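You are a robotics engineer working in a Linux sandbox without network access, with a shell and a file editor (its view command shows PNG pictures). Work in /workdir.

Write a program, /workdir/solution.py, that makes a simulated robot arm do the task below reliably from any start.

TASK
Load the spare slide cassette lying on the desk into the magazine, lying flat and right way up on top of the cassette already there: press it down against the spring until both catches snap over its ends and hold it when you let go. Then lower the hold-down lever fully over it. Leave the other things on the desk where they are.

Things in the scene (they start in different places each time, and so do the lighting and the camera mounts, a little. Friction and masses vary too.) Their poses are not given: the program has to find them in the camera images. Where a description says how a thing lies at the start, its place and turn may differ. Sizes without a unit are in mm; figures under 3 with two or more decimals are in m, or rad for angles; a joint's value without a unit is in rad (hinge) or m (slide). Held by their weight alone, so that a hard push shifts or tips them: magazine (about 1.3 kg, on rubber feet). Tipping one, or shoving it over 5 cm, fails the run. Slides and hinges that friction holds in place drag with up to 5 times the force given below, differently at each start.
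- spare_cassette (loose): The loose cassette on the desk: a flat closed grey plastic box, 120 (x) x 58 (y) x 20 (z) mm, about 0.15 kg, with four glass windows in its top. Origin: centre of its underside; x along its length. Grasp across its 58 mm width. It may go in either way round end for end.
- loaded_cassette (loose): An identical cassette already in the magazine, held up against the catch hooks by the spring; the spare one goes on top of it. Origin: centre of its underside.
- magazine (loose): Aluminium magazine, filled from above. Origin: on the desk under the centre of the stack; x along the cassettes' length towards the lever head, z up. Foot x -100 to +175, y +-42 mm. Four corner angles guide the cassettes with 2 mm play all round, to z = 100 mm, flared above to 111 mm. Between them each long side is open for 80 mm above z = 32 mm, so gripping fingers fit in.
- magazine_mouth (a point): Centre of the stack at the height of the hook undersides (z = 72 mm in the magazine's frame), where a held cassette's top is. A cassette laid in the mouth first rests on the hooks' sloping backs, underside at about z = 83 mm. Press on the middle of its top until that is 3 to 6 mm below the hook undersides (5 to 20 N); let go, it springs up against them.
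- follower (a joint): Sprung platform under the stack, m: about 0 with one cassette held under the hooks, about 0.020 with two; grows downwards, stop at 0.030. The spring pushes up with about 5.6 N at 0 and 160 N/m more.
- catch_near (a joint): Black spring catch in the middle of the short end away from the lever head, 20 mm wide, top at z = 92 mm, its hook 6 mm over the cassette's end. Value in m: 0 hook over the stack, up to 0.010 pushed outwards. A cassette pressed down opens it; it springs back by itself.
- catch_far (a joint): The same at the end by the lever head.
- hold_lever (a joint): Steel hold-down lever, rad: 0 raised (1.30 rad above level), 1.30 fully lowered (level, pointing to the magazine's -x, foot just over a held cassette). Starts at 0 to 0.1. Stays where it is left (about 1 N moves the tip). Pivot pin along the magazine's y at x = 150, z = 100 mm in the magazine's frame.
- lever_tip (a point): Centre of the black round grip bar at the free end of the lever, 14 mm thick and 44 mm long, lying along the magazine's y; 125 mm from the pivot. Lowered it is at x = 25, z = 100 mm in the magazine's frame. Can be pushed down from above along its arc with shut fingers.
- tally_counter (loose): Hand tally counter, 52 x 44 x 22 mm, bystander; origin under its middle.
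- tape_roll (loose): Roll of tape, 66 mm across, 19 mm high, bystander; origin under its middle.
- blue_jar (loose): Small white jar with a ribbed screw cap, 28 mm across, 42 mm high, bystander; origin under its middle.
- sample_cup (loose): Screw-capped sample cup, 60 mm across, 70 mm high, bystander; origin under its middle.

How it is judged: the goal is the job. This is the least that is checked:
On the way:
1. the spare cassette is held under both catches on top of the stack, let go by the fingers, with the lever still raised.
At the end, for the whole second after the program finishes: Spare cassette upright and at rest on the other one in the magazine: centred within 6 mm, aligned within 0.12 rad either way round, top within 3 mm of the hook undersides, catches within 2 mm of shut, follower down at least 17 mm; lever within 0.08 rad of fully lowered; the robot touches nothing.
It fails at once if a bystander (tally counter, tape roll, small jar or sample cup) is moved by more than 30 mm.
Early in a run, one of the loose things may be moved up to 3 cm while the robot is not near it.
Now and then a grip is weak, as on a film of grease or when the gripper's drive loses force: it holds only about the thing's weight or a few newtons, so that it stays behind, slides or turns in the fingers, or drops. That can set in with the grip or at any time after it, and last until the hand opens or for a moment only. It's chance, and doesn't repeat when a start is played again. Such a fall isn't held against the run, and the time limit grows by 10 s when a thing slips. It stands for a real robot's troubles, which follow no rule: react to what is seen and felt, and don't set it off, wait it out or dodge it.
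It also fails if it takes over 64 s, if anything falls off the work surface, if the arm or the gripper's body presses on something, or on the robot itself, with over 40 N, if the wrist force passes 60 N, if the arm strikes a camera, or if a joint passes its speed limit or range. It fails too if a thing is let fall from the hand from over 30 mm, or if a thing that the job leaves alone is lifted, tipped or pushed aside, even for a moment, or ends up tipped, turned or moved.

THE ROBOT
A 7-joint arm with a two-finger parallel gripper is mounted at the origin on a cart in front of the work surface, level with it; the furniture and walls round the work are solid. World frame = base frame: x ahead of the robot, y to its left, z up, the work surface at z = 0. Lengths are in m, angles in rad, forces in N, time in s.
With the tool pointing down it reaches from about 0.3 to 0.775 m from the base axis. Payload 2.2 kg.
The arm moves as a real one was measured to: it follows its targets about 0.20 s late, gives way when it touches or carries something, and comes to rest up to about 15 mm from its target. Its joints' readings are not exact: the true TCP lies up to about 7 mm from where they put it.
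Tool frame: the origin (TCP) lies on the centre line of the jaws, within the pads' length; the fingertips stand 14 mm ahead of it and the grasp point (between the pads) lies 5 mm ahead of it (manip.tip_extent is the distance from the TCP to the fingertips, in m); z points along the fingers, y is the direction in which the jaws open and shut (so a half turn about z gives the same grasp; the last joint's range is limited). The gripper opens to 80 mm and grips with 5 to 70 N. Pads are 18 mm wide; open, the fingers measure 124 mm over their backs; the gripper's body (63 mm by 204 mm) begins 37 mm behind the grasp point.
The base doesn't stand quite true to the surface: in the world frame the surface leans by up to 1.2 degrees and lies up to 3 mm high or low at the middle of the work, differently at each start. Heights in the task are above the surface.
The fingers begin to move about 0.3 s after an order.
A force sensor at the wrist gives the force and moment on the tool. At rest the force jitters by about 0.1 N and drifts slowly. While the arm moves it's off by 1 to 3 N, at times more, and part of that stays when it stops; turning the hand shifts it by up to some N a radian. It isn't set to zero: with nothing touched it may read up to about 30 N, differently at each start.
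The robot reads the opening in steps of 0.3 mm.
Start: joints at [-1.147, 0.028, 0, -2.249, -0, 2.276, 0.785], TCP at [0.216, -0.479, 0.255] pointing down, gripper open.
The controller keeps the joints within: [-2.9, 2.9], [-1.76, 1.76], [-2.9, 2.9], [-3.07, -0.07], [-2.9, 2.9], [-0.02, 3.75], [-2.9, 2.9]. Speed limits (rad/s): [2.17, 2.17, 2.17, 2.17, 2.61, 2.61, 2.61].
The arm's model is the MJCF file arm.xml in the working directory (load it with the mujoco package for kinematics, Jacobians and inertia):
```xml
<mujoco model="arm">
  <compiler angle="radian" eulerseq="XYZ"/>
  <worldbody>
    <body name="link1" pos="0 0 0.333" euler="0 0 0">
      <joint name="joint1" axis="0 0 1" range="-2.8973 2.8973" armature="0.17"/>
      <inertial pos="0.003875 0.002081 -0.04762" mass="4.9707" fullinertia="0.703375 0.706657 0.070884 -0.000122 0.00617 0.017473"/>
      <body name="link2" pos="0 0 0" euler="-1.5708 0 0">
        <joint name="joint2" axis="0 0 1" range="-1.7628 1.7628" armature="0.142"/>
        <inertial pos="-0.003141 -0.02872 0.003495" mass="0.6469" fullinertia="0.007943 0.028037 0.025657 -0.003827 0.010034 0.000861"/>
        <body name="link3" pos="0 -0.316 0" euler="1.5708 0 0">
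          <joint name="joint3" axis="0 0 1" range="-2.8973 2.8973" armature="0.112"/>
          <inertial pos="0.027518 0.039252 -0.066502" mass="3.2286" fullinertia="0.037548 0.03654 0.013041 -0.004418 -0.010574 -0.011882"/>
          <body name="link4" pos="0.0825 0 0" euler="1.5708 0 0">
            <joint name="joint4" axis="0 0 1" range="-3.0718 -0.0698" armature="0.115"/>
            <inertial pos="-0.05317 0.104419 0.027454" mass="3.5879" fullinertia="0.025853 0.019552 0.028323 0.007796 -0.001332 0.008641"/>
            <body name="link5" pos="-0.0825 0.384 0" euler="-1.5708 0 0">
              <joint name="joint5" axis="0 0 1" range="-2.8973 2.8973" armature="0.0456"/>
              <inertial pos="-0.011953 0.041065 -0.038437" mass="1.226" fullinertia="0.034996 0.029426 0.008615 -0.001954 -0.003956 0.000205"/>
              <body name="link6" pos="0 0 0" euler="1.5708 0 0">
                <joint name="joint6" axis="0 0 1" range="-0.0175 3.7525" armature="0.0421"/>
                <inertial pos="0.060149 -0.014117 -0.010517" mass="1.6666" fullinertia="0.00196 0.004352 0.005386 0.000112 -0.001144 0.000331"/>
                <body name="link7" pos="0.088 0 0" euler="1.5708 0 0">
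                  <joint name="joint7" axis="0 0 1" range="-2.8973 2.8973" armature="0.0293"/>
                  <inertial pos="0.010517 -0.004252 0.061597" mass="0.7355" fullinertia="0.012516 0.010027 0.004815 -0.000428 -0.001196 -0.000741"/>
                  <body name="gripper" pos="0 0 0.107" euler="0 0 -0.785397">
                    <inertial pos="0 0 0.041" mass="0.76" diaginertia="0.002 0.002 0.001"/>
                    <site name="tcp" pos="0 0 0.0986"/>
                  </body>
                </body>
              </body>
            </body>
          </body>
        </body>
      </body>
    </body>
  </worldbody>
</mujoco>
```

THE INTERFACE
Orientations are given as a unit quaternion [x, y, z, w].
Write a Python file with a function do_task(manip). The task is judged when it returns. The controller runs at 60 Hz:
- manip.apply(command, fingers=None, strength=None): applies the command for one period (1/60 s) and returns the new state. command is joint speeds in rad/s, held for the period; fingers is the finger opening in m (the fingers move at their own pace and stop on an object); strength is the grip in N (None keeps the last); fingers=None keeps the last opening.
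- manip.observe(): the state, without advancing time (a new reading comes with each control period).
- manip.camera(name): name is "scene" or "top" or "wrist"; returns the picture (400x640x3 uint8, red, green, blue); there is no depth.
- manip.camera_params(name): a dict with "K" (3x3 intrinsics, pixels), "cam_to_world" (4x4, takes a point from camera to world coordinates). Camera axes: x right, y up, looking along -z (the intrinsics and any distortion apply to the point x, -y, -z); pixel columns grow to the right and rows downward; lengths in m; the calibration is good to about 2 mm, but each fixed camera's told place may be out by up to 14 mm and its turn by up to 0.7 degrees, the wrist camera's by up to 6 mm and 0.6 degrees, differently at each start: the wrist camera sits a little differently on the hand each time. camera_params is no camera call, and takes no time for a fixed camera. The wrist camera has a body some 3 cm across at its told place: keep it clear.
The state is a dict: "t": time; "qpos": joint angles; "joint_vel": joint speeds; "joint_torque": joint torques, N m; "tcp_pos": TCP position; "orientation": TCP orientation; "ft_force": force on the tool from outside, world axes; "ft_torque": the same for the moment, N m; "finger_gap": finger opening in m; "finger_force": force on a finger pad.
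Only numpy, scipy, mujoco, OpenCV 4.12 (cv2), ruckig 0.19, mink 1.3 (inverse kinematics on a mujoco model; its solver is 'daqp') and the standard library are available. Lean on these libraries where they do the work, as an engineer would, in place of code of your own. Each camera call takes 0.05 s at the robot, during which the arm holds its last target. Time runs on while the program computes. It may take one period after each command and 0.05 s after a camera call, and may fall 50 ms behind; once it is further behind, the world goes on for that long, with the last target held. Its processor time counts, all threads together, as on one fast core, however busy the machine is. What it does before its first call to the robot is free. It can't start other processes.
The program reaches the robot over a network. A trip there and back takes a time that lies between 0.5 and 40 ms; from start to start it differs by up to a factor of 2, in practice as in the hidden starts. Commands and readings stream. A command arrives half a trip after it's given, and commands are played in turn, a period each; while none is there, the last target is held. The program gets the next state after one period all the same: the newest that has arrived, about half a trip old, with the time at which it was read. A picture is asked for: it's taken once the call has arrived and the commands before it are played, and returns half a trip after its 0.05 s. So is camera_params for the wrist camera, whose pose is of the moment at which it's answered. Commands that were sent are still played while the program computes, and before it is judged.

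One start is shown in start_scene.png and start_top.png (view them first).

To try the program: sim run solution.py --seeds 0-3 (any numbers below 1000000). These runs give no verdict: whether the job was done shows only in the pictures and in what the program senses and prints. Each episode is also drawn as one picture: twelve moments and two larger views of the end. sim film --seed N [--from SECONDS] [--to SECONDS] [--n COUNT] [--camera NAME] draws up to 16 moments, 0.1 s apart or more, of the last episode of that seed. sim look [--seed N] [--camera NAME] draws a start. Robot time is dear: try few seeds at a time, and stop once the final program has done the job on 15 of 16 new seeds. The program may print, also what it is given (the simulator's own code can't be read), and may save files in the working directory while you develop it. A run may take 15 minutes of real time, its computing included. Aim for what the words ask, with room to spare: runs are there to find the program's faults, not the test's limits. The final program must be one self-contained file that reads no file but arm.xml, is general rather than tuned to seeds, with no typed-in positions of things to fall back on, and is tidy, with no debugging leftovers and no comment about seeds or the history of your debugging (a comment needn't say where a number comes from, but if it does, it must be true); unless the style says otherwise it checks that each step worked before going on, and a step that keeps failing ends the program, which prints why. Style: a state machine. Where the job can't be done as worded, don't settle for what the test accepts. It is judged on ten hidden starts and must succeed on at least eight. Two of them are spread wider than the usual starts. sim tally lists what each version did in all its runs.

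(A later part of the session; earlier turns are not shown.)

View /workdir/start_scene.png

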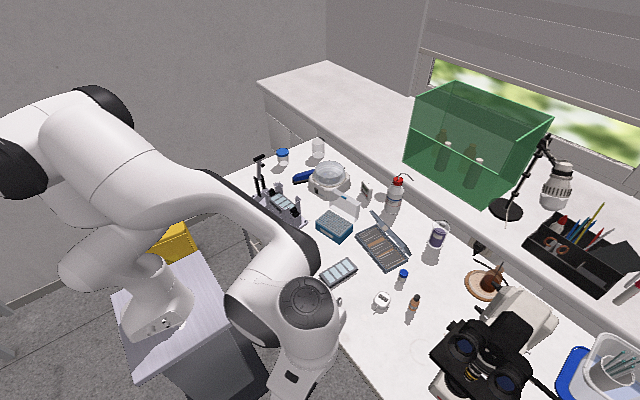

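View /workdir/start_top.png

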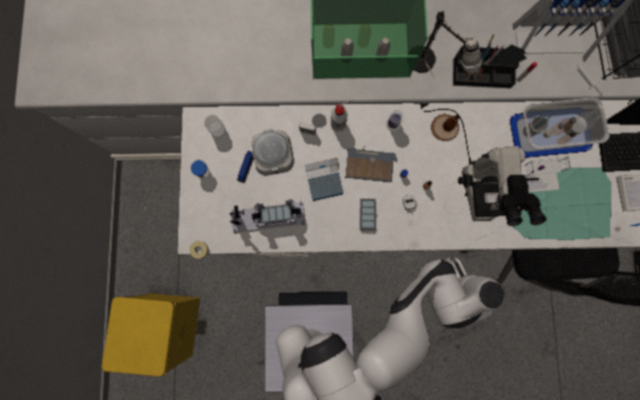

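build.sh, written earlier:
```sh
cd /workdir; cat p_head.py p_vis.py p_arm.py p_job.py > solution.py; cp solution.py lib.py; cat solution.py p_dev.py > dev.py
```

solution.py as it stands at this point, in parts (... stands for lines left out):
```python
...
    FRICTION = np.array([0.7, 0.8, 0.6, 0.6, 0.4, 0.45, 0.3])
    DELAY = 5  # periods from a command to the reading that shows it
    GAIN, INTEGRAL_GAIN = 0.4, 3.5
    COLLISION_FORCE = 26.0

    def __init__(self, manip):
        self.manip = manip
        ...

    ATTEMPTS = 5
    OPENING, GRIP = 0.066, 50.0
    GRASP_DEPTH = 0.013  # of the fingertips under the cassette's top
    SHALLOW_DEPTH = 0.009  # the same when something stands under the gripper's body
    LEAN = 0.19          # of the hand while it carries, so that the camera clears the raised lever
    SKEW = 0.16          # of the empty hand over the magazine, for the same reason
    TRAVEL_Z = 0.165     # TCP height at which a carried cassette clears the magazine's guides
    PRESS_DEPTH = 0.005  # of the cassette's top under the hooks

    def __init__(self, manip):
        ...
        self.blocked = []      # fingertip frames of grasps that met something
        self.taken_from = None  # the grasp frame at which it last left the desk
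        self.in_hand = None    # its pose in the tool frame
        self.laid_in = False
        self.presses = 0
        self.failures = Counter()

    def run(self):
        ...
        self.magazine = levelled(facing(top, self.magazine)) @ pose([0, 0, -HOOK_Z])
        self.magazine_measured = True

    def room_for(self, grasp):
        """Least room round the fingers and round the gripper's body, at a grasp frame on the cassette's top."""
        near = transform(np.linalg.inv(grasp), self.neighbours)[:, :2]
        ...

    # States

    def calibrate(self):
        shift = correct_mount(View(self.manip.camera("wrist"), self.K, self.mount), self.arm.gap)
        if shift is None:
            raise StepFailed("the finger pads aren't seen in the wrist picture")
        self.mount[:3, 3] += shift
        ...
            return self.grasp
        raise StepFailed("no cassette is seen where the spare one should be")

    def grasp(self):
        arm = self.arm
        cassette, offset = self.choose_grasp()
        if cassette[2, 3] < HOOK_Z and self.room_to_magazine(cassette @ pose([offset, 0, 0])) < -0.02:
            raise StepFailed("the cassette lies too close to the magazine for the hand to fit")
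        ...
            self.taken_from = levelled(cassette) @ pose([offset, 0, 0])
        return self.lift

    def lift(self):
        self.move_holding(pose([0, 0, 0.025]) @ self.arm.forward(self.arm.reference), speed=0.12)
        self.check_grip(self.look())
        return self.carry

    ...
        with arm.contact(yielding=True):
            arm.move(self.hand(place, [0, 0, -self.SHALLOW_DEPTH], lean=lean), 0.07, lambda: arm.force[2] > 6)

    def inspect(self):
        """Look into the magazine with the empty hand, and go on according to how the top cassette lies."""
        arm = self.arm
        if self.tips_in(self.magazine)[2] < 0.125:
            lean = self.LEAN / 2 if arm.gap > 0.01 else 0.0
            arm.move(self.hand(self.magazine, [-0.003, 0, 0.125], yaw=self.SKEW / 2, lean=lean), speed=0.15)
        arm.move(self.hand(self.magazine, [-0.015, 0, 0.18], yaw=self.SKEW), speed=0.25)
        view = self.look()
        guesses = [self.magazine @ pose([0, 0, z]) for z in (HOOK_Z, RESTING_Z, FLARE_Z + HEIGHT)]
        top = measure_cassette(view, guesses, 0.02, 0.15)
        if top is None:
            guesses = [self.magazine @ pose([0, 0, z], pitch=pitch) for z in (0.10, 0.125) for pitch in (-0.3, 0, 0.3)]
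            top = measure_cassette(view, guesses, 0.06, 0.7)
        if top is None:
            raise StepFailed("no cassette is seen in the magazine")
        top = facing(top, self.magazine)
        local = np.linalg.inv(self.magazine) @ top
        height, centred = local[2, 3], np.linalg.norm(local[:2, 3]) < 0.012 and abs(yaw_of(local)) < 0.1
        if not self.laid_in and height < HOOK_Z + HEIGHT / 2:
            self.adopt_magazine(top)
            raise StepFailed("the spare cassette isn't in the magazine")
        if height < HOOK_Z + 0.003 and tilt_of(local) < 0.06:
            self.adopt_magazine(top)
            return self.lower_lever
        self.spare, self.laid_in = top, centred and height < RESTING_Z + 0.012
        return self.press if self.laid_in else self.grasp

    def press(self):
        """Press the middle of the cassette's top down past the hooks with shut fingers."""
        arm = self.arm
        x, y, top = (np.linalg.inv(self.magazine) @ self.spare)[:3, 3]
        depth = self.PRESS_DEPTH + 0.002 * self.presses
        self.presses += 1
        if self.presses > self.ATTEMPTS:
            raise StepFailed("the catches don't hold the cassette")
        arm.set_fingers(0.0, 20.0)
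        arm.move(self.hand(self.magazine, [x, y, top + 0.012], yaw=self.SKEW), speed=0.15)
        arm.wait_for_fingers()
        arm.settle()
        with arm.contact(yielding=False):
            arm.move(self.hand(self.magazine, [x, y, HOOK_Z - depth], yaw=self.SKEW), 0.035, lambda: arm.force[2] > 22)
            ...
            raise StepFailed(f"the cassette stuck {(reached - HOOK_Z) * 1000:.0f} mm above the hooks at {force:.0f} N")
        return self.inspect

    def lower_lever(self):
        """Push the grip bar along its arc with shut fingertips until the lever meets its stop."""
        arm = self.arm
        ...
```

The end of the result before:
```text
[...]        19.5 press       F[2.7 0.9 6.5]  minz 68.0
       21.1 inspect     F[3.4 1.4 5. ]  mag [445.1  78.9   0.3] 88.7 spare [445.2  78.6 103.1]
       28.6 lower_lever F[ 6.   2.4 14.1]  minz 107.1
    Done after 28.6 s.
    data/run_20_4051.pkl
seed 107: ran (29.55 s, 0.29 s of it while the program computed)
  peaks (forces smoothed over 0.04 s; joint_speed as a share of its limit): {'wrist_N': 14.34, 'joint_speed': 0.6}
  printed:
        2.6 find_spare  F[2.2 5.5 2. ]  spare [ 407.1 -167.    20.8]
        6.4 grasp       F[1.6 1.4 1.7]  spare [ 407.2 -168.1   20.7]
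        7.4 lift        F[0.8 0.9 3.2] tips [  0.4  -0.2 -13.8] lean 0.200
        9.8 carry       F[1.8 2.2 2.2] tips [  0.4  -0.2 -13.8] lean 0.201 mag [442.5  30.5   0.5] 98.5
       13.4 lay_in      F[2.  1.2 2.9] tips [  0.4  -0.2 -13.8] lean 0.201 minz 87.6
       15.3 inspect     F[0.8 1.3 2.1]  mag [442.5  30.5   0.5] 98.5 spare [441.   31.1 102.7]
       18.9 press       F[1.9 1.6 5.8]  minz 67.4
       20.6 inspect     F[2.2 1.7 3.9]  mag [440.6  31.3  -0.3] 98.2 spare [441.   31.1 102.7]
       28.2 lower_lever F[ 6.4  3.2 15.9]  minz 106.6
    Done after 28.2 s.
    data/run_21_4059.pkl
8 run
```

```bash
cd /workdir; python - <<'E'
import pickle,glob;from lib import *
import lib
for f in sorted(glob.glob('data/run_*'),key=lambda f:int(f.split('_')[1])):
    D=pickle.load(open(f,'rb'));o=[];ts=np.array([l[2]['t'] for l in D['log']])
    for s in D['shots']:
        if s[0] not in('find_spare','carry','inspect'): continue
        v=View(s[2],D['K'],s[3]@s[4]);M=D['log'][min(np.searchsorted(ts,s[6])+3,len(ts)-1)][4]
        for side in (-1,1): v.hide(s[3],[-.01,side*(s[5]/2-.002),-.03],[.011,side*(s[5]/2+.022),.013])
        if s[0]=='carry': v.clear[:,275:]=0
        T=measure_cassette(v,[at_height(levelled(s[3]@DOWN),.02)] if s[0]=='find_spare' else [M@pose([0,0,z]) for z in(.072,.103)],.06,.3)
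        if T is None: o.append(s[0][0]+' none');continue
        _,sh,n=fit_cassette(v,T);P=v.project(transform(T,EDGE_POINTS+.0015*EDGE_INWARD));Q=v.project(transform(T,EDGE_POINTS-.0015*EDGE_INWARD))
        o.append('%s %.2f/%.2f'%(s[0][0],sh,np.quantile(sample(v.glass,P[None])-sample(v.glass,Q[None]),.25)))
    print(f[9:12],*o[:6],sep='  ')
E
```

```text
0_3  f 1.00/0.36  f 1.00/0.36  c 0.96/0.42  i 1.00/0.41  i 1.00/0.40
1_3  f 1.00/0.27  f 1.00/0.28  f 1.00/0.27  f 1.00/0.27
2_3  f 1.00/0.39  f 1.00/0.39  c 1.00/0.42  i 1.00/0.39  i 1.00/0.41
3_3  f 1.00/0.70  c 1.00/0.25  i 1.00/0.36  i 1.00/0.32
4_3  f 1.00/0.19  f 0.99/0.50  c 1.00/0.55  i 1.00/0.50  i 0.99/0.35
5_3  f 1.00/0.35  c 1.00/0.41  i 1.00/0.40  i 1.00/0.38
6_3  f 1.00/0.28  f 1.00/0.28  f 0.98/0.25  c 1.00/0.63  c 0.99/0.64  c 0.99/0.64
7_3  f 0.96/0.19  c 1.00/0.55  i 0.99/0.34  i 1.00/0.33
8_3  f 1.00/0.28  f 1.00/0.28  c 0.99/0.61  i 1.00/0.50  i 1.00/0.52
9_3  f 1.00/0.68
10_  f 1.00/0.68  f 1.00/0.69  f 1.00/0.60  c 1.00/0.62  i 0.99/0.62  i 1.00/0.61
11_  f 0.98/0.14  c 0.98/0.19  f 1.00/0.20  f 0.99/0.46  f 0.99/0.47  f 1.00/0.46
12_  f 1.00/0.13  c 1.00/0.22  i 0.99/0.28  i 0.99/0.25
13_  f 1.00/0.35  f 1.00/0.34  c 1.00/0.51  i 1.00/0.44  i 1.00/0.40
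14_  f 1.00/0.61  c 1.00/0.37  i 1.00/0.39  i 1.00/0.38
15_  f 1.00/0.39  c 1.00/0.38  i 0.99/0.38  i 0.98/0.38
16_  f 1.00/0.43  c 1.00/0.44  i 1.00/0.42  i 1.00/0.40
17_  f 1.00/0.34  f 1.00/0.34  c 1.00/0.71  i 1.00/0.46  i 0.99/0.44
18_  f 1.00/0.21  c 0.99/0.33  i 1.00/0.35  i 1.00/0.27
19_  f 1.00/0.23  c 1.00/0.28  i 0.99/0.50  i 1.00/0.50
20_  f 1.00/0.24  c 1.00/0.25  i 1.00/0.28  i 1.00/0.28
21_  f 1.00/0.24  c 1.00/0.26  i 1.00/0.26  i 0.99/0.27
```

```bash
cd /workdir; python - <<'E'
s=open('p_job.py').read()
s=s.replace("    GRASP_DEPTH = 0.013  # of the fingertips under the cassette's top\n    SHALLOW_DEPTH = 0.009  # the same when something stands under the gripper's body\n","    GRASP_DEPTH = 0.015    # of the fingertips under the cassette's top\n    SHALLOW_DEPTH = 0.010  # the same when something stands under the gripper's body\n")
for k in ("LEAN = 0.19 ","SKEW = 0.16 ","TRAVEL_Z = 0.165 ","PRESS_DEPTH = 0.005 "): s=s.replace("    "+k,"    "+k+"  ")
s=s.replace("        self.presses = 0\n","")
a=s.index("    def inspect");b=s.index("    def lower_lever")
s=s[:a]+'''    def inspect(self):
        """Go on according to how the top cassette lies in the magazine."""
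        top = self.look_into_magazine()
        local = np.linalg.inv(self.magazine) @ top
        if not self.laid_in and local[2, 3] < HOOK_Z + HEIGHT / 2:
            self.adopt_magazine(top)
            raise StepFailed("the spare cassette isn't in the magazine")
        if self.is_held(top):
            self.adopt_magazine(top)
            return self.lower_lever
        between_guides = np.linalg.norm(local[:2, 3]) < 0.012 and abs(yaw_of(local)) < 0.1
        self.spare, self.laid_in = top, between_guides and local[2, 3] < RESTING_Z + 0.012
        return self.press if self.laid_in else self.grasp

    def press(self):
        """Press the middle of the cassette's top down past the hooks with shut fingers."""
        arm = self.arm
        x, y, z = (np.linalg.inv(self.magazine) @ self.spare)[:3, 3]
        depth = self.PRESS_DEPTH + 0.002 * self.failures[self.press]

        def pressing(height):
            return self.hand(self.magazine, [x, y, height], yaw=self.SKEW)

        arm.set_fingers(0.0, 20.0)
        arm.move(pressing(z + 0.012), speed=0.15)
        arm.wait_for_fingers()
        arm.settle()
        with arm.contact(yielding=False):
            arm.move(pressing(HOOK_Z - depth), 0.035, lambda: arm.force[2] > 20)
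            arm.settle(tolerance=0.002)
            arm.wait(0.2)
            arm.move(pressing(HOOK_Z + 0.004), speed=0.04)
        top = self.look_into_magazine()
        if not self.is_held(top):
            raise StepFailed("the catches don't hold the cassette")
        self.adopt_magazine(top)
        return self.lower_lever

'''+s[b:]
s=s.replace('''    def room_for(''','''    def is_held(self, top):
        """Whether a cassette's top lies flat against the hooks' undersides."""
        local = np.linalg.inv(self.magazine) @ top
        return local[2, 3] < HOOK_Z + 0.003 and tilt_of(local) < 0.06

    def look_into_magazine(self):
        """Raise the empty hand over the magazine and measure the top cassette, however it lies."""
        if self.tips_in(self.magazine)[2] < 0.125:
            lean = self.LEAN / 2 if self.arm.gap > 0.01 else 0.0
            self.arm.move(self.hand(self.magazine, [-0.003, 0, 0.125], yaw=self.SKEW / 2, lean=lean), speed=0.15)
        flat = [self.magazine @ pose([0, 0, z]) for z in (HOOK_Z, RESTING_Z, FLARE_Z + HEIGHT)]
        askew = [self.magazine @ pose([0, 0, z], pitch=pitch) for z in (0.10, 0.125) for pitch in (-0.3, 0, 0.3)]
        for tips in ([-0.015, 0, 0.18], [-0.03, 0, 0.23]):
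            self.arm.move(self.hand(self.magazine, tips, yaw=self.SKEW), speed=0.25)
            view = self.look()
            for guesses, spread, turn in ((flat, 0.02, 0.15), (askew, 0.06, 0.7)):
                top = measure_cassette(view, guesses, spread, turn)
                if top is not None:
                    return facing(top, self.magazine)
        raise StepFailed("no cassette is seen in the magazine")

    def room_for(''')
s=s.replace('''    def calibrate(self):
''','''    def calibrate(self):
        """Find where the wrist camera really sits on the hand."""
''').replace('''    def grasp(self):
''','''    def grasp(self):
        """Come down on the cassette in stages, measuring it again at each, and close the fingers."""
''').replace('''    def lift(self):
''','''    def lift(self):
        """Lift a little, and see that the cassette came along."""
''').replace("        self.laid_in = False\n","        self.laid_in = False   # whether it has been seen between the guides\n")
open('p_job.py','w').write(s)
s=open('p_arm.py').read()
s=s.replace("    COLLISION_FORCE = 26.0\n","    COLLISION_FORCE = 26.0  # a change of force by this much ends any move\n")
open('p_arm.py','w').write(s)
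E
sh build.sh; cat solution.py; awk 'length>120' solution.py
```

```text
"""Load the spare slide cassette into the magazine and lower the hold-down lever.

The top camera finds both roughly; the wrist camera measures them from the four
windows in a cassette's top. A state machine (class Job) does the work.
"""
from collections import Counter, deque
from contextlib import contextmanager
from functools import cache
from itertools import product

import cv2
import mink
import mujoco
import numpy as np
import ruckig
from scipy.interpolate import CubicSpline
from scipy.optimize import least_squares
from scipy.spatial.transform import Rotation

cv2.setNumThreads(1)

DT = 1 / 60

# Cassette. Its frame here is at the centre of its top.
LENGTH, WIDTH, HEIGHT = 0.120, 0.058, 0.020
WINDOW_X = np.array([-0.039, -0.013, 0.013, 0.039])
WINDOW_HALF = np.array([0.0101, 0.0221])

# Magazine, in its own frame.
HOOK_Z = 0.072
RESTING_Z = 0.083 + HEIGHT  # top of a cassette that lies on the hooks' backs
FLARE_Z = 0.111
PIVOT = np.array([0.150, 0.0, 0.100])
LEVER_LENGTH, BAR_RADIUS, RAISED = 0.125, 0.007, 1.30

DOWN = np.diag([1.0, -1.0, -1.0, 1.0])  # turns a z-up frame into a tool pointing down


class StepFailed(Exception):
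    """A step did not have the result it should have."""


def pose(position=(0, 0, 0), yaw=0.0, pitch=0.0):
    T = np.eye(4)
    T[:3, :3] = Rotation.from_euler("ZY", [yaw, pitch]).as_matrix()
    T[:3, 3] = position
    return T


def transform(T, points):
    return np.asarray(points) @ T[:3, :3].T + T[:3, 3]


def yaw_of(T):
    return np.arctan2(T[1, 0], T[0, 0])


def heading_of(T):
    return np.arctan2(T[1, 3], T[0, 3])


def wrap(angle):
    return (angle + np.pi) % (2 * np.pi) - np.pi


def tilt_of(T):
    return np.arccos(min(T[2, 2], 1.0))


def levelled(T):
    return pose(T[:3, 3], yaw_of(T))


def facing(T, other):
    """T, or T end for end, whichever has its x axis the way of the other's."""
    return T if T[:3, 0] @ other[:3, 0] > 0 else T @ pose(yaw=np.pi)


def at_height(T, z):
    T = T.copy()
    T[2, 3] = z
    return T


def box_distance(xy, centre, half_size):
    """Distance of each point from a rectangle, negative inside it."""
    beyond = np.abs(xy - centre) - half_size
    return np.linalg.norm(np.maximum(beyond, 0), axis=1) + np.minimum(beyond.max(axis=1), 0)


def bar_centre(angle):
    """Centre of the lever's grip bar in the magazine's frame, `angle` above level."""
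    return PIVOT + LEVER_LENGTH * np.array([-np.cos(angle), 0.0, np.sin(angle)])


def sample(image, pixels):
    """The image's values at pixels of the shape (m, n, 2)."""
    return cv2.remap(image, pixels.astype(np.float32), None, cv2.INTER_LINEAR, borderMode=cv2.BORDER_REPLICATE)


class View:
    """A picture and where it was taken from."""

    def __init__(self, image, K, cam_to_world):
        self.K, self.T = K, cam_to_world
        red, green, blue = cv2.split(cv2.log(image.astype(np.float32) + 10))
        self.brightness = (red + green + blue) / 3
        self.blueness, self.greenness = blue - red, green - (red + blue) / 2
        # The glass is brighter and greener than the grey round it; in some light only greener.
        self.glass = self.brightness + 2 * cv2.GaussianBlur(self.greenness, (0, 0), 0.7)
        self.clear = np.zeros(image.shape[:2], np.uint8)
        self.clear[3:-3, 3:-3] = 1

    def project(self, points):
        c = (points - self.T[:3, 3]) @ self.T[:3, :3]
        return c[..., :2] * [1, -1] / np.maximum(-c[..., 2:], 1e-3) * self.K[[0, 1], [0, 1]] + self.K[:2, 2]

    def hide(self, frame, low, high):
        """Mark what lies behind the box from `low` to `high` in `frame` as not seen."""
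        corners = self.project(transform(frame, list(product(*zip(low, high)))))
        cv2.fillConvexPoly(self.clear, cv2.convexHull(corners.astype(np.int32)), 0)

    def shows(self, pixels):
        return sample(self.clear, pixels[None])[0] > 0

    def plane(self, image, frame, half_size, step):
        """One of this view's images redrawn on the xy plane of `frame`."""
        nx, ny = np.round(np.array(half_size) / step).astype(int)
        to_camera = np.diag([1, -1, -1]) @ (np.linalg.inv(self.T) @ frame)[:3, [0, 1, 3]]
        H = self.K @ to_camera @ np.array([[step, 0, -nx * step], [0, step, -ny * step], [0, 0, 1]])
        return cv2.warpPerspective(image, H, (2 * nx + 1, 2 * ny + 1),
                                   flags=cv2.INTER_LINEAR | cv2.WARP_INVERSE_MAP, borderMode=cv2.BORDER_REPLICATE)


def band_pass(image, step):
    return cv2.GaussianBlur(image, (0, 0), 0.0015 / step) - cv2.GaussianBlur(image, (0, 0), 0.008 / step)


@cache
def draw_template(kind, blur):
    """Band-passed top view of a cassette at 1 mm a pixel, and the mask of the part to match."""
    x, y = np.abs(np.meshgrid(np.arange(-110, 111) * 0.001, np.arange(-110, 111) * 0.001))
    drawing = np.full(x.shape, {"loose": 0.0, "loaded": -0.3, "windows": -0.6}[kind], np.float32)
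    drawing[(x < LENGTH / 2) & (y < WIDTH / 2)] = -0.6
    for centre in WINDOW_X[2:]:
        drawing[(abs(x - centre) < WINDOW_HALF[0]) & (y < WINDOW_HALF[1])] = -0.2
    mask = (x < 0.054) & (y < 0.026)
    if kind == "loose":
        mask = (x < 0.068) & (y < 0.037)
    if kind == "loaded":  # with the two black catches
        drawing[(x > 0.056) & (x < 0.086) & (y < 0.012)] = -1.3
        mask |= (x < 0.095) & (y < 0.020)
    return band_pass(cv2.GaussianBlur(drawing, (0, 0), blur / 0.001), 0.001), mask.astype(np.float32)


def match_template(view, frame, half_size, step, yaws, kind, count):
    """The best (score, pose) of a cassette's top in the xy plane of `frame`."""
    drawing, mask = draw_template(kind, 0.75 * step)
    radius = int(np.hypot(*(np.argwhere(mask) - 110).T).max() * 0.001 / step) + 1
    image = band_pass(view.plane(view.glass, frame, np.add(half_size, radius * step), step), step)
    scores = []
    for yaw in yaws:
        turn = cv2.getRotationMatrix2D((110, 110), -np.degrees(yaw), 0.001 / step)
        turn[:, 2] += radius - 110
        kernel, weight = (cv2.warpAffine(a, turn, (2 * radius + 1,) * 2) for a in (drawing, mask))
        kernel = (kernel - (kernel * weight).sum() / weight.sum()) * weight
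        energy = cv2.filter2D(image * image, -1, weight) + weight.sum() * 0.015 ** 2
        scores.append(cv2.filter2D(image, -1, kernel) / np.sqrt(energy * (kernel * kernel).sum()))
    scores = np.array(scores)[:, radius:-radius, radius:-radius]
    best, best_yaw = np.max(scores, axis=0), np.argmax(scores, axis=0)
    found = []
    for _ in range(count):
        _, score, _, (column, row) = cv2.minMaxLoc(best)
        xy = (np.array([column, row]) - np.array(best.shape[::-1]) // 2) * step
        found.append((score, frame @ pose([*xy, 0], yaws[best_yaw[row, column]])))
        cv2.circle(best, (column, row), 9, -1, -1)
    return found


def window_edges():
    """Points along the windows' edges, and the directions from them into the glass."""
    points, inward = [], []
    for centre in WINDOW_X:
        for side in (-1, 1):
            for y in np.linspace(-0.020, 0.020, 11):
                points.append([centre + side * WINDOW_HALF[0], y, 0])
                inward.append([-side, 0, 0])
            for x in np.linspace(-0.0075, 0.0075, 6):
                points.append([centre + x, side * WINDOW_HALF[1], 0])
                inward.append([0, -side, 0])
    return np.array(points), np.array(inward, float)


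EDGE_POINTS, EDGE_INWARD = window_edges()


def find_edges(view, pixels, normals, reach):
    """Offset along each normal of the sharpest rise in brightness, and the size of that rise."""
    offsets = np.arange(-reach - 1.5, reach + 1.51, 0.5)
    along = normals[:, ::-1] * [1, -1]
    profiles = sum(sample(view.glass, (pixels + shift * along)[:, None] + offsets[:, None] * normals[:, None])
                   for shift in (-2, -1, 0, 1, 2)) / 5
    rises = profiles[:, 4:] - profiles[:, :-4]
    peak = rises[:, 1:-1].argmax(axis=1) + 1
    before, rise, after = (rises[np.arange(len(peak)), peak + i] for i in (-1, 0, 1))
    fraction = np.clip((before - after) / np.minimum(2 * (before - 2 * rise + after), -1e-6), -0.5, 0.5)
    return offsets[peak + 2] + 0.5 * fraction, rise


def fit_edges(view, guess, reaches):
    """Fit the windows' edges: (pose, share of the edges in the picture that agree, their number)."""
    T = guess
    for reach in reaches:
        pixels = view.project(transform(T, EDGE_POINTS))
        seen = view.shows(pixels)
        if seen.sum() < 25:
            return T, 0.0, 0
        points, pixels = EDGE_POINTS[seen], pixels[seen]
        along = view.project(transform(T, points + 0.001 * np.cross(EDGE_INWARD[seen], [0, 0, 1]))) - pixels
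        across = view.project(transform(T, points + 0.001 * EDGE_INWARD[seen])) - pixels
        normals = along[:, ::-1] * [1, -1] / np.linalg.norm(along, axis=1, keepdims=True)
        per_mm = (normals * across).sum(axis=1)
        normals *= np.sign(per_mm)[:, None]
        offsets, rises = find_edges(view, pixels, normals, max(2, round(reach * 1000 * np.median(abs(per_mm)))))
        strong = rises > 0.025
        edges = pixels + offsets[:, None] * normals

        def moved(x, start=T):
            change = np.eye(4)
            change[:3, :3], change[:3, 3] = cv2.Rodrigues(x[3:] * 0.02)[0], x[:3] * 0.001
            return start @ change

        def misses(x):
            return ((view.project(transform(moved(x), points)) - edges) * normals).sum(axis=1)

        x = least_squares(lambda x: np.r_[misses(x) * strong, 0.05 * x[:3], 0.3 * x[3:]], np.zeros(6),
                          loss="cauchy", f_scale=max(0.5, reach * 300), max_nfev=8).x
        T = moved(x)
    agree = strong & (abs(misses(x)) < 1.0)
    return T, agree.mean(), int(agree.sum())


def fit_cassette(view, guess):
    """As fit_edges, from a guess good to some millimetres, and never one window off."""
    fits = [fit_edges(view, guess, (0.006, 0.004, 0.002, 0.001))]
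    pitch = WINDOW_X[1] - WINDOW_X[0]
    fits += [fit_edges(view, fits[0][0] @ pose([shift, 0, 0]), (0.001,)) for shift in (-pitch, pitch)]
    return max(fits, key=lambda fit: fit[2] * (2 * fit[1] - 1))


def measure_cassette(view, guesses, spread, turn):
    """Pose of a cassette within `spread` (m) and `turn` (rad) of a guess; None if none is seen."""
    yaws = np.arange(-turn, turn + 0.01, 0.07)
    starts = [match for guess in guesses
              for match in match_template(view, guess, (spread, spread), 0.002, yaws, "windows", 3)]
    for _, start in sorted(starts, key=lambda match: -match[0])[:4]:
        T, share, count = fit_cassette(view, start)
        if share > 0.8 and count > 85:
            return T
    return None


def coloured_things(view, cassette):
    """World points that the strongly coloured things round a cassette may take up; shadows don't count."""
    tints = [cv2.GaussianBlur(tint, (0, 0), 1.5) for tint in (view.blueness, view.greenness)]
    coloured = (np.hypot(*(tint - np.median(tint[::4, ::4]) for tint in tints)) > 0.3).astype(np.uint8) * view.clear
    points = []
    for z in (0.0, 0.03):  # their heights aren't known
        frame = levelled(cassette) @ pose([0, 0, z])
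        xy = (np.argwhere(view.plane(coloured, frame, (0.12, 0.12), 0.002))[:, ::-1] - 60) * 0.002
        xy = xy[box_distance(xy, 0, (LENGTH / 2, WIDTH / 2)) > 0.003]
        points.append(transform(frame, np.c_[xy, np.zeros(len(xy))]))
    return np.vstack(points)


def correct_mount(view, gap):
    """Shift of the wrist camera from its told place, from the outline of the open fingers' dark pads.

    The view is in the tool frame. None if the pads aren't found.
    """
    points, outward = [], []
    for side in (-1, 1):
        for y in np.linspace(0.0015, 0.008, 8):
            points.append([0.009, side * (gap / 2 + y), 0.0102])
            outward.append([1, 0, 1])
        for z in np.linspace(-0.001, 0.009, 8):
            points.append([0.009, side * (gap / 2 + 0.009), z])
            outward.append([0, side, 0])
        for x in (0.002, -0.004, -0.005, -0.006):
            points.append([x, side * gap / 2, 0.014])
            outward.append([0, -side, 0])
    points, outward = np.array(points), np.array(outward)
    image = cv2.GaussianBlur(view.brightness, (0, 0), 1.0)
    best = np.zeros(3)
    for step, count in ((0.001, 10), (0.00025, 5)):
        shifts = best + step * (np.indices((2 * count + 1,) * 3).reshape(3, -1).T - count)
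        inner, outer = (sample(image, view.project(points + way * step * 0.7 * outward - shifts[:, None]))
                        for way in (-1, 1))
        rise = np.clip(outer - inner, -0.2, 0.35).mean(axis=1)
        best = shifts[rise.argmax()]
    return best if rise.max() > 0.05 else None


def lever_evidence(view, magazine):
    """How much darker than their surroundings the places of the raised lever's black parts are."""
    dark = cv2.morphologyEx(view.brightness, cv2.MORPH_BLACKHAT, np.ones((9, 9), np.uint8))
    patch = np.array(list(product((-0.008, 0, 0.008), np.linspace(-0.016, 0.016, 5), [0])))
    spots = np.array([bar_centre(RAISED - 0.05), PIVOT])[:, None] + patch
    return np.quantile(sample(dark, view.project(transform(magazine, spots))), 0.8)


def survey(view):
    """Rough pose of the magazine, and likely poses of the spare cassette, from the top camera."""
    middle, half_size, yaws = [0.5, 0], (0.21, 0.5), np.arange(0, np.pi, np.pi / 30)

    def ranked(kind, height):
        """Matches over the arm's reach, best first; a cassette is grey, so colour counts against one."""
        def merit(match):
            tint = sample(view.blueness, view.project(transform(match[1], EDGE_POINTS))[None]).mean()
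            return match[0] - max(abs(tint - np.median(view.blueness[::4, ::4])) - 0.12, 0)
        matches = match_template(view, pose([*middle, height]), half_size, 0.004, yaws, kind, 6)
        return [match[1] for match in sorted(matches, key=merit, reverse=True)]

    stack = at_height(ranked("loaded", HOOK_Z + 0.006)[0], 0)
    magazine = max(stack, stack @ pose(yaw=np.pi), key=lambda T: lever_evidence(view, T))
    return magazine, [T for T in ranked("loose", HEIGHT) if np.linalg.norm(T[:2, 3] - magazine[:2, 3]) > 0.1]


class Arm:
    """Cartesian moves on a soft, lagging arm.

    The joint targets lead the wanted path by what the arm's damping, inertia and
    friction take, and feedback on the joint readings removes the rest.
    """

    LOW = np.array([-2.9, -1.76, -2.9, -3.07, -2.9, -0.02, -2.9])
    HIGH = np.array([2.9, 1.76, 2.9, -0.07, 2.9, 3.75, 2.9])
    TOP_SPEED = np.array([2.17, 2.17, 2.17, 2.17, 2.61, 2.61, 2.61])
    RANGE_MARGIN = 0.09
    # True joint angles less their readings, from a hand-eye calibration of this arm.
    JOINT_OFFSETS = np.array([0.0, 0.003, 0.001, -0.0035, 0.021, -0.0025, 0.008])
    # Impedance model of the arm: a part in the joints and a part at the flange.
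    JOINT_STIFFNESS = np.diag([40.0, 30, 50, 25, 35, 25, 10])
    JOINT_DAMPING = np.diag([4.0, 6, 5, 5, 3, 2, 1])
< truncated lines 345-659 >
... 0, 0.23]):
            self.arm.move(self.hand(self.magazine, tips, yaw=self.SKEW), speed=0.25)
            view = self.look()
            for guesses, spread, turn in ((flat, 0.02, 0.15), (askew, 0.06, 0.7)):
                top = measure_cassette(view, guesses, spread, turn)
                if top is not None:
                    return facing(top, self.magazine)
        raise StepFailed("no cassette is seen in the magazine")

    def room_for(self, grasp):
        """Least room round the fingers and round the gripper's body, at a grasp frame on the cassette's top."""
        near = transform(np.linalg.inv(grasp), self.neighbours)[:, :2]
        fingers = box_distance(near, (-0.004, 0), (0.015, self.OPENING / 2 + 0.022)).min(initial=1)
        body = box_distance(near, (-0.008, 0), (0.032, 0.102)).min(initial=1)
        return fingers, body

    def room_to_magazine(self, grasp):
        """Least distance of the gripper's body and the camera from the magazine's tall parts."""
        outline = [*product(np.linspace(-0.04, 0.024, 5), np.linspace(-0.102, 0.102, 21), [0]),
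                   *product((0.05, 0.08), (0.007, 0.038), [0])]
        xy = transform(np.linalg.inv(self.magazine) @ grasp, outline)[:, :2]
        guides, catches, lever = ((0, 0), (0.072, 0.041)), ((0, 0), (0.090, 0.016)), ((0.13, 0), (0.045, 0.025))
        return min(box_distance(xy, *part).min() for part in (guides, catches, lever))

    def choose_grasp(self):
        """The cassette's pose the way round that it is best taken, and how far along it to take it."""
        def cost(option):
            cassette, offset = option
            grasp = cassette @ pose([offset, 0, 0])
            if cassette[2, 3] > HOOK_Z:  # it lies on the magazine: keep the camera on the lever's side, as when carrying
                crowding = 0.1 * (cassette[:3, 0] @ self.magazine[:3, 0] < 0)
            else:
                crowding = max(0.015 - self.room_to_magazine(grasp), 0) + 3 * max(0.005 - self.room_for(grasp)[0], 0)
            tried = sum(max(0.04 - np.linalg.norm(T[:2, 3] - grasp[:2, 3]), 0) for T in self.blocked)
            turn = self.arm.last_joint(cassette)
            travel = abs(turn - self.arm.reference[6]) + abs(turn - self.arm.last_joint(self.magazine))
            return crowding + tried - 0.15 * offset + 0.0004 * travel + (abs(turn) > 2.3)

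        # Only offsets away from the camera: the other way would bring it too near the lever.
        return min(product((self.spare, self.spare @ pose(yaw=np.pi)), (0, -0.008, -0.016, -0.024)), key=cost)

    # States

    def calibrate(self):
        """Find where the wrist camera really sits on the hand."""
        shift = correct_mount(View(self.manip.camera("wrist"), self.K, self.mount), self.arm.gap)
        if shift is None:
            raise StepFailed("the finger pads aren't seen in the wrist picture")
        self.mount[:3, 3] += shift
        return self.survey

    def survey(self):
        """Find both things roughly, with the arm out of the top camera's way."""
        if np.linalg.norm(self.arm.tool[:3, 3] - self.parked[:3, 3]) > 0.02:
            self.rise(self.TRAVEL_Z)
            self.arm.move(pose([0.33, -0.28, 0.22], yaw_of(self.parked)) @ DOWN)
            self.arm.move(self.parked)
        top = self.manip.camera_params("top")
        magazine, self.candidates = survey(View(self.manip.camera("top"), top["K"], top["cam_to_world"]))
        if not self.magazine_measured:
            self.magazine = magazine
        self.spare = None
        return self.find_spare

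    def find_spare(self):
        """Look from above at the last known place of the spare cassette, then at the likeliest ones."""
        self.arm.set_fingers(self.OPENING)
        self.rise(self.TRAVEL_Z)
        known = [] if self.spare is None else [self.spare]
        for guess in known + self.candidates[:2]:
            self.spare = guess
            guess, _ = self.choose_grasp()
            self.arm.move(self.hand(levelled(guess), [-0.02, 0, 0.135], lean=self.LEAN), speed=0.45)
            view = self.look()
            self.spare = measure_cassette(view, [guess], 0.06, 0.35)
            if self.spare is None:
                continue
            self.neighbours = coloured_things(view, self.spare)
            if not known and not self.magazine_measured:  # the top camera is off by much the same at the magazine
                error = self.spare[:3, 3] - guess[:3, 3]
                self.magazine[:3, 3] += error * min(1, 0.025 / np.linalg.norm(error))
            self.candidates = []
            return self.grasp
        raise StepFailed("no cassette is seen where the spare one should be")

    def grasp(self):
        """Come down on the cassette in stages, measuring it again at each, and close the fingers."""
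        arm = self.arm
        cassette, offset = self.choose_grasp()
        if cassette[2, 3] < HOOK_Z and self.room_to_magazine(cassette @ pose([offset, 0, 0])) < -0.02:
            raise StepFailed("the cassette lies too close to the magazine for the hand to fit")
        flat = tilt_of(cassette) < 0.07
        frame = levelled(cassette) if flat else cassette
        if arm.tool[:3, 0] @ frame[:3, 0] < 0:
            arm.move(self.hand(frame, [offset, 0, 0.135], lean=self.LEAN))
        depth = self.GRASP_DEPTH if self.room_for(frame @ pose([offset, 0, 0]))[1] > 0.005 else self.SHALLOW_DEPTH

        def descend(height, speed, force, enough):
            with arm.contact(yielding=False):
                met = arm.move(self.hand(frame, [offset, 0, height], lean=self.LEAN), speed, lambda: arm.force[2] > force)
            if met and self.tips_in(frame)[2] > enough:
                self.blocked.append(frame @ pose([offset, 0, 0]))
                raise StepFailed("the hand met something on its way down")

        for height, speed in ((0.075, 0.25), (0.028, 0.09)):
            descend(height, speed, 6.0, height)
            seen, share, count = fit_cassette(self.look(), cassette)
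            if share < 0.8 or count < 60 or np.linalg.norm(seen[:3, 3] - cassette[:3, 3]) > 0.007:
                raise StepFailed("the cassette isn't where it was")
            cassette = self.spare = seen
            frame = levelled(cassette) if flat else cassette
        arm.wait_for_fingers()
        descend(-depth, 0.045, 3.5, -0.006)
        arm.wait(0.1)
        arm.set_fingers(0.0, self.GRIP)
        arm.wait_for_fingers()
        if abs(arm.gap - WIDTH) > 0.004:
            gap = arm.gap
            arm.set_fingers(self.OPENING)
            arm.wait_for_fingers()
            raise StepFailed(f"the fingers closed to {gap * 1000:.0f} mm")
        self.in_hand = np.linalg.inv(arm.tool) @ cassette
        if cassette[2, 3] < HOOK_Z:
            self.taken_from = levelled(cassette) @ pose([offset, 0, 0])
        return self.lift

    def lift(self):
        """Lift a little, and see that the cassette came along."""
        self.move_holding(pose([0, 0, 0.025]) @ self.arm.forward(self.arm.reference), speed=0.12)
        self.check_grip(self.look())
        return self.carry

    def carry(self):
        """Bring the cassette to beside the magazine, and measure the magazine past it."""
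        tool = self.arm.forward(self.arm.reference)
        beside = np.array([-0.045, -0.07, self.TRAVEL_Z - 0.005])
        if tool[2, 3] < self.TRAVEL_Z - 0.02:
            self.move_holding(at_height(tool, self.TRAVEL_Z - 0.01), speed=0.25)
        self.move_holding(self.holding_at(beside))
        for shift in ((0, 0, 0), (0, -0.035, 0.05), (-0.04, 0.02, 0.08)):
            if any(shift):
                self.move_holding(self.holding_at(beside + shift))
            view = self.look()
            self.check_grip(view)
            view.hide(self.arm.tool @ self.in_hand, [-0.061, -0.030, -HEIGHT], [0.061, 0.030, 0])
            top = measure_cassette(view, [self.magazine @ pose([0, 0, HOOK_Z])], 0.06, 0.25)
            if top is not None and abs(top[2, 3] - HOOK_Z) < 0.025:
                self.adopt_magazine(top)
                return self.lay_in
        raise StepFailed("the loaded cassette isn't seen in the magazine")

    def lay_in(self):
        """Lower the cassette between the guides onto the hooks' backs and let go."""
        arm = self.arm
        over = FLARE_Z + HEIGHT + 0.010
        self.move_holding(self.holding_at([0, 0, over]), speed=0.2)
        self.check_grip(self.look())
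        aim = np.zeros(2)
        for _ in range(3):
            self.move_holding(self.holding_at([*aim, over - 0.004]), speed=0.1)
            arm.settle(patience=0.5)
            with arm.contact(yielding=True):
                arm.move(self.holding_at([*aim, RESTING_Z - 0.002]), 0.045,
                         lambda: self.dropped() or np.linalg.norm(arm.force) > 9)
                push = (arm.force @ self.magazine[:3, :3])[:2]
                arm.wait(0.1)
            top = (np.linalg.inv(self.magazine) @ arm.tool @ self.in_hand)[:3, 3]
            if top[2] < RESTING_Z + 0.008 or self.dropped():
                arm.set_fingers(self.OPENING)
                arm.wait_for_fingers()
                return self.inspect
            aim = top[:2] + 0.002 * push / max(np.linalg.norm(push), 1.0)  # go the way the guides push
        self.rise(self.TRAVEL_Z, speed=0.1)
        raise StepFailed(f"the cassette caught on the guides, {(top[2] - RESTING_Z) * 1000:.0f} mm too high")

    def recover(self):
        """After trouble with a carried cassette: go on, put it back for a new grip, or look where it fell."""
        arm = self.arm
        if not self.dropped():
            try:
                self.check_grip(self.look())
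                return self.carry
            except StepFailed:
                self.put_back()
        arm.set_fingers(self.OPENING)
        arm.wait_for_fingers()
        self.rise(self.TRAVEL_Z + 0.02)
        under = at_height(levelled(arm.tool @ DOWN), self.taken_from[2, 3])
        self.spare = measure_cassette(self.look(), [under], 0.1, np.pi / 2)
        if self.spare is not None and self.spare[2, 3] < HOOK_Z - 0.02:
            return self.find_spare
        if np.linalg.norm(self.tips_in(self.magazine)[:2]) < 0.13:
            return self.inspect
        raise StepFailed("the cassette isn't under the hand")

    def put_back(self):
        """Set the held cassette down where it was picked up, as level as the hand can hold it."""
        arm, place = self.arm, self.taken_from
        lean = np.clip(np.arcsin((np.linalg.inv(self.in_hand) @ self.tips)[0, 2]), -0.3, 0.6)
        if np.linalg.norm(self.tips_in(place)[:2]) > 0.02:
            self.rise(self.TRAVEL_Z)
            if arm.move(self.hand(place, [0, 0, 0.13], lean=lean), stop=self.dropped):
                return
        with arm.contact(yielding=True):
            arm.move(self.hand(place, [0, 0, -self.SHALLOW_DEPTH], lean=lean), 0.07, lambda: arm.force[2] > 6)

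    def inspect(self):
        """Go on according to how the top cassette lies in the magazine."""
        top = self.look_into_magazine()
        local = np.linalg.inv(self.magazine) @ top
        if not self.laid_in and local[2, 3] < HOOK_Z + HEIGHT / 2:
            self.adopt_magazine(top)
            raise StepFailed("the spare cassette isn't in the magazine")
        if self.is_held(top):
            self.adopt_magazine(top)
            return self.lower_lever
        between_guides = np.linalg.norm(local[:2, 3]) < 0.012 and abs(yaw_of(local)) < 0.1
        self.spare, self.laid_in = top, between_guides and local[2, 3] < RESTING_Z + 0.012
        return self.press if self.laid_in else self.grasp

    def press(self):
        """Press the middle of the cassette's top down past the hooks with shut fingers."""
        arm = self.arm
        x, y, z = (np.linalg.inv(self.magazine) @ self.spare)[:3, 3]
        depth = self.PRESS_DEPTH + 0.002 * self.failures[self.press]

        def pressing(height):
            return self.hand(self.magazine, [x, y, height], yaw=self.SKEW)

        arm.set_fingers(0.0, 20.0)
        arm.move(pressing(z + 0.012), speed=0.15)
        arm.wait_for_fingers()
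        arm.settle()
        with arm.contact(yielding=False):
            arm.move(pressing(HOOK_Z - depth), 0.035, lambda: arm.force[2] > 20)
            arm.settle(tolerance=0.002)
            arm.wait(0.2)
            arm.move(pressing(HOOK_Z + 0.004), speed=0.04)
        top = self.look_into_magazine()
        if not self.is_held(top):
            raise StepFailed("the catches don't hold the cassette")
        self.adopt_magazine(top)
        return self.lower_lever

    def lower_lever(self):
        """Push the grip bar along its arc with shut fingertips until the lever meets its stop."""
        arm = self.arm

        def pushing(angle, gap=0.0):
            lean = min(0.6 * angle, most_lean)
            tips = bar_centre(angle) + (BAR_RADIUS + gap) * np.array([np.sin(lean), 0, np.cos(lean)])
            return self.hand(self.magazine, tips, lean=-lean)

        # The hand leans along the bar's way, at the start as far as the arm can reach.
        for most_lean in np.arange(0.8, 0.1, -0.15):
            if arm.inverse(pushing(RAISED, gap=0.035), arm.reference) is not None:
                break
        arm.set_fingers(0.0, 20.0)
        tips = self.tips_in(self.magazine)
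        arm.move(pose([0, 0, 0.255 - tips[2]]) @ arm.forward(arm.reference), speed=0.3)
        arm.move(self.hand(self.magazine, [0.135, 0, 0.25], lean=-most_lean), speed=0.3)
        arm.move(pushing(RAISED, gap=0.016), speed=0.1)
        arm.wait_for_fingers()
        arm.settle(tolerance=0.002)
        with arm.contact(yielding=True):
            arc = [pushing(RAISED, gap=0.008)] + [pushing(angle) for angle in np.linspace(RAISED, 0.1, 13)]
            stopped = arm.follow(arc, 0.07, lambda: np.linalg.norm(arm.force) > 22)
            if not stopped:
                arm.tare()
                stopped = arm.move(pose([0, 0, -0.025]) @ pushing(0.0), 0.03, lambda: arm.force[2] > 8)
            above_stop = self.tips_in(self.magazine)[2] - BAR_RADIUS - PIVOT[2]
        arm.move(pose([0, 0, 0.05]) @ arm.forward(arm.reference), speed=0.2)
        if not stopped:
            raise StepFailed("the fingertips missed the lever")
        if abs(above_stop) > 0.006:
            raise StepFailed(f"the push ended {above_stop * 1000:.0f} mm above the lever's stop")
        arm.settle(tolerance=0.005)
        return None


def do_task(manip):
    Job(manip).run()
            velocity = mink.solve_ik(self.configuration, [self.reach_task, self.posture_task], 1.0, "daqp", limits=self.limits)
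            raise StepFailed(f"the cassette slipped: {-tips[2, 3] * 1000:.0f} mm deep, turned {lean - self.LEAN:.2f} rad")
            if cassette[2, 3] > HOOK_Z:  # it lies on the magazine: keep the camera on the lever's side, as when carrying
                met = arm.move(self.hand(frame, [offset, 0, height], lean=self.LEAN), speed, lambda: arm.force[2] > force)
```

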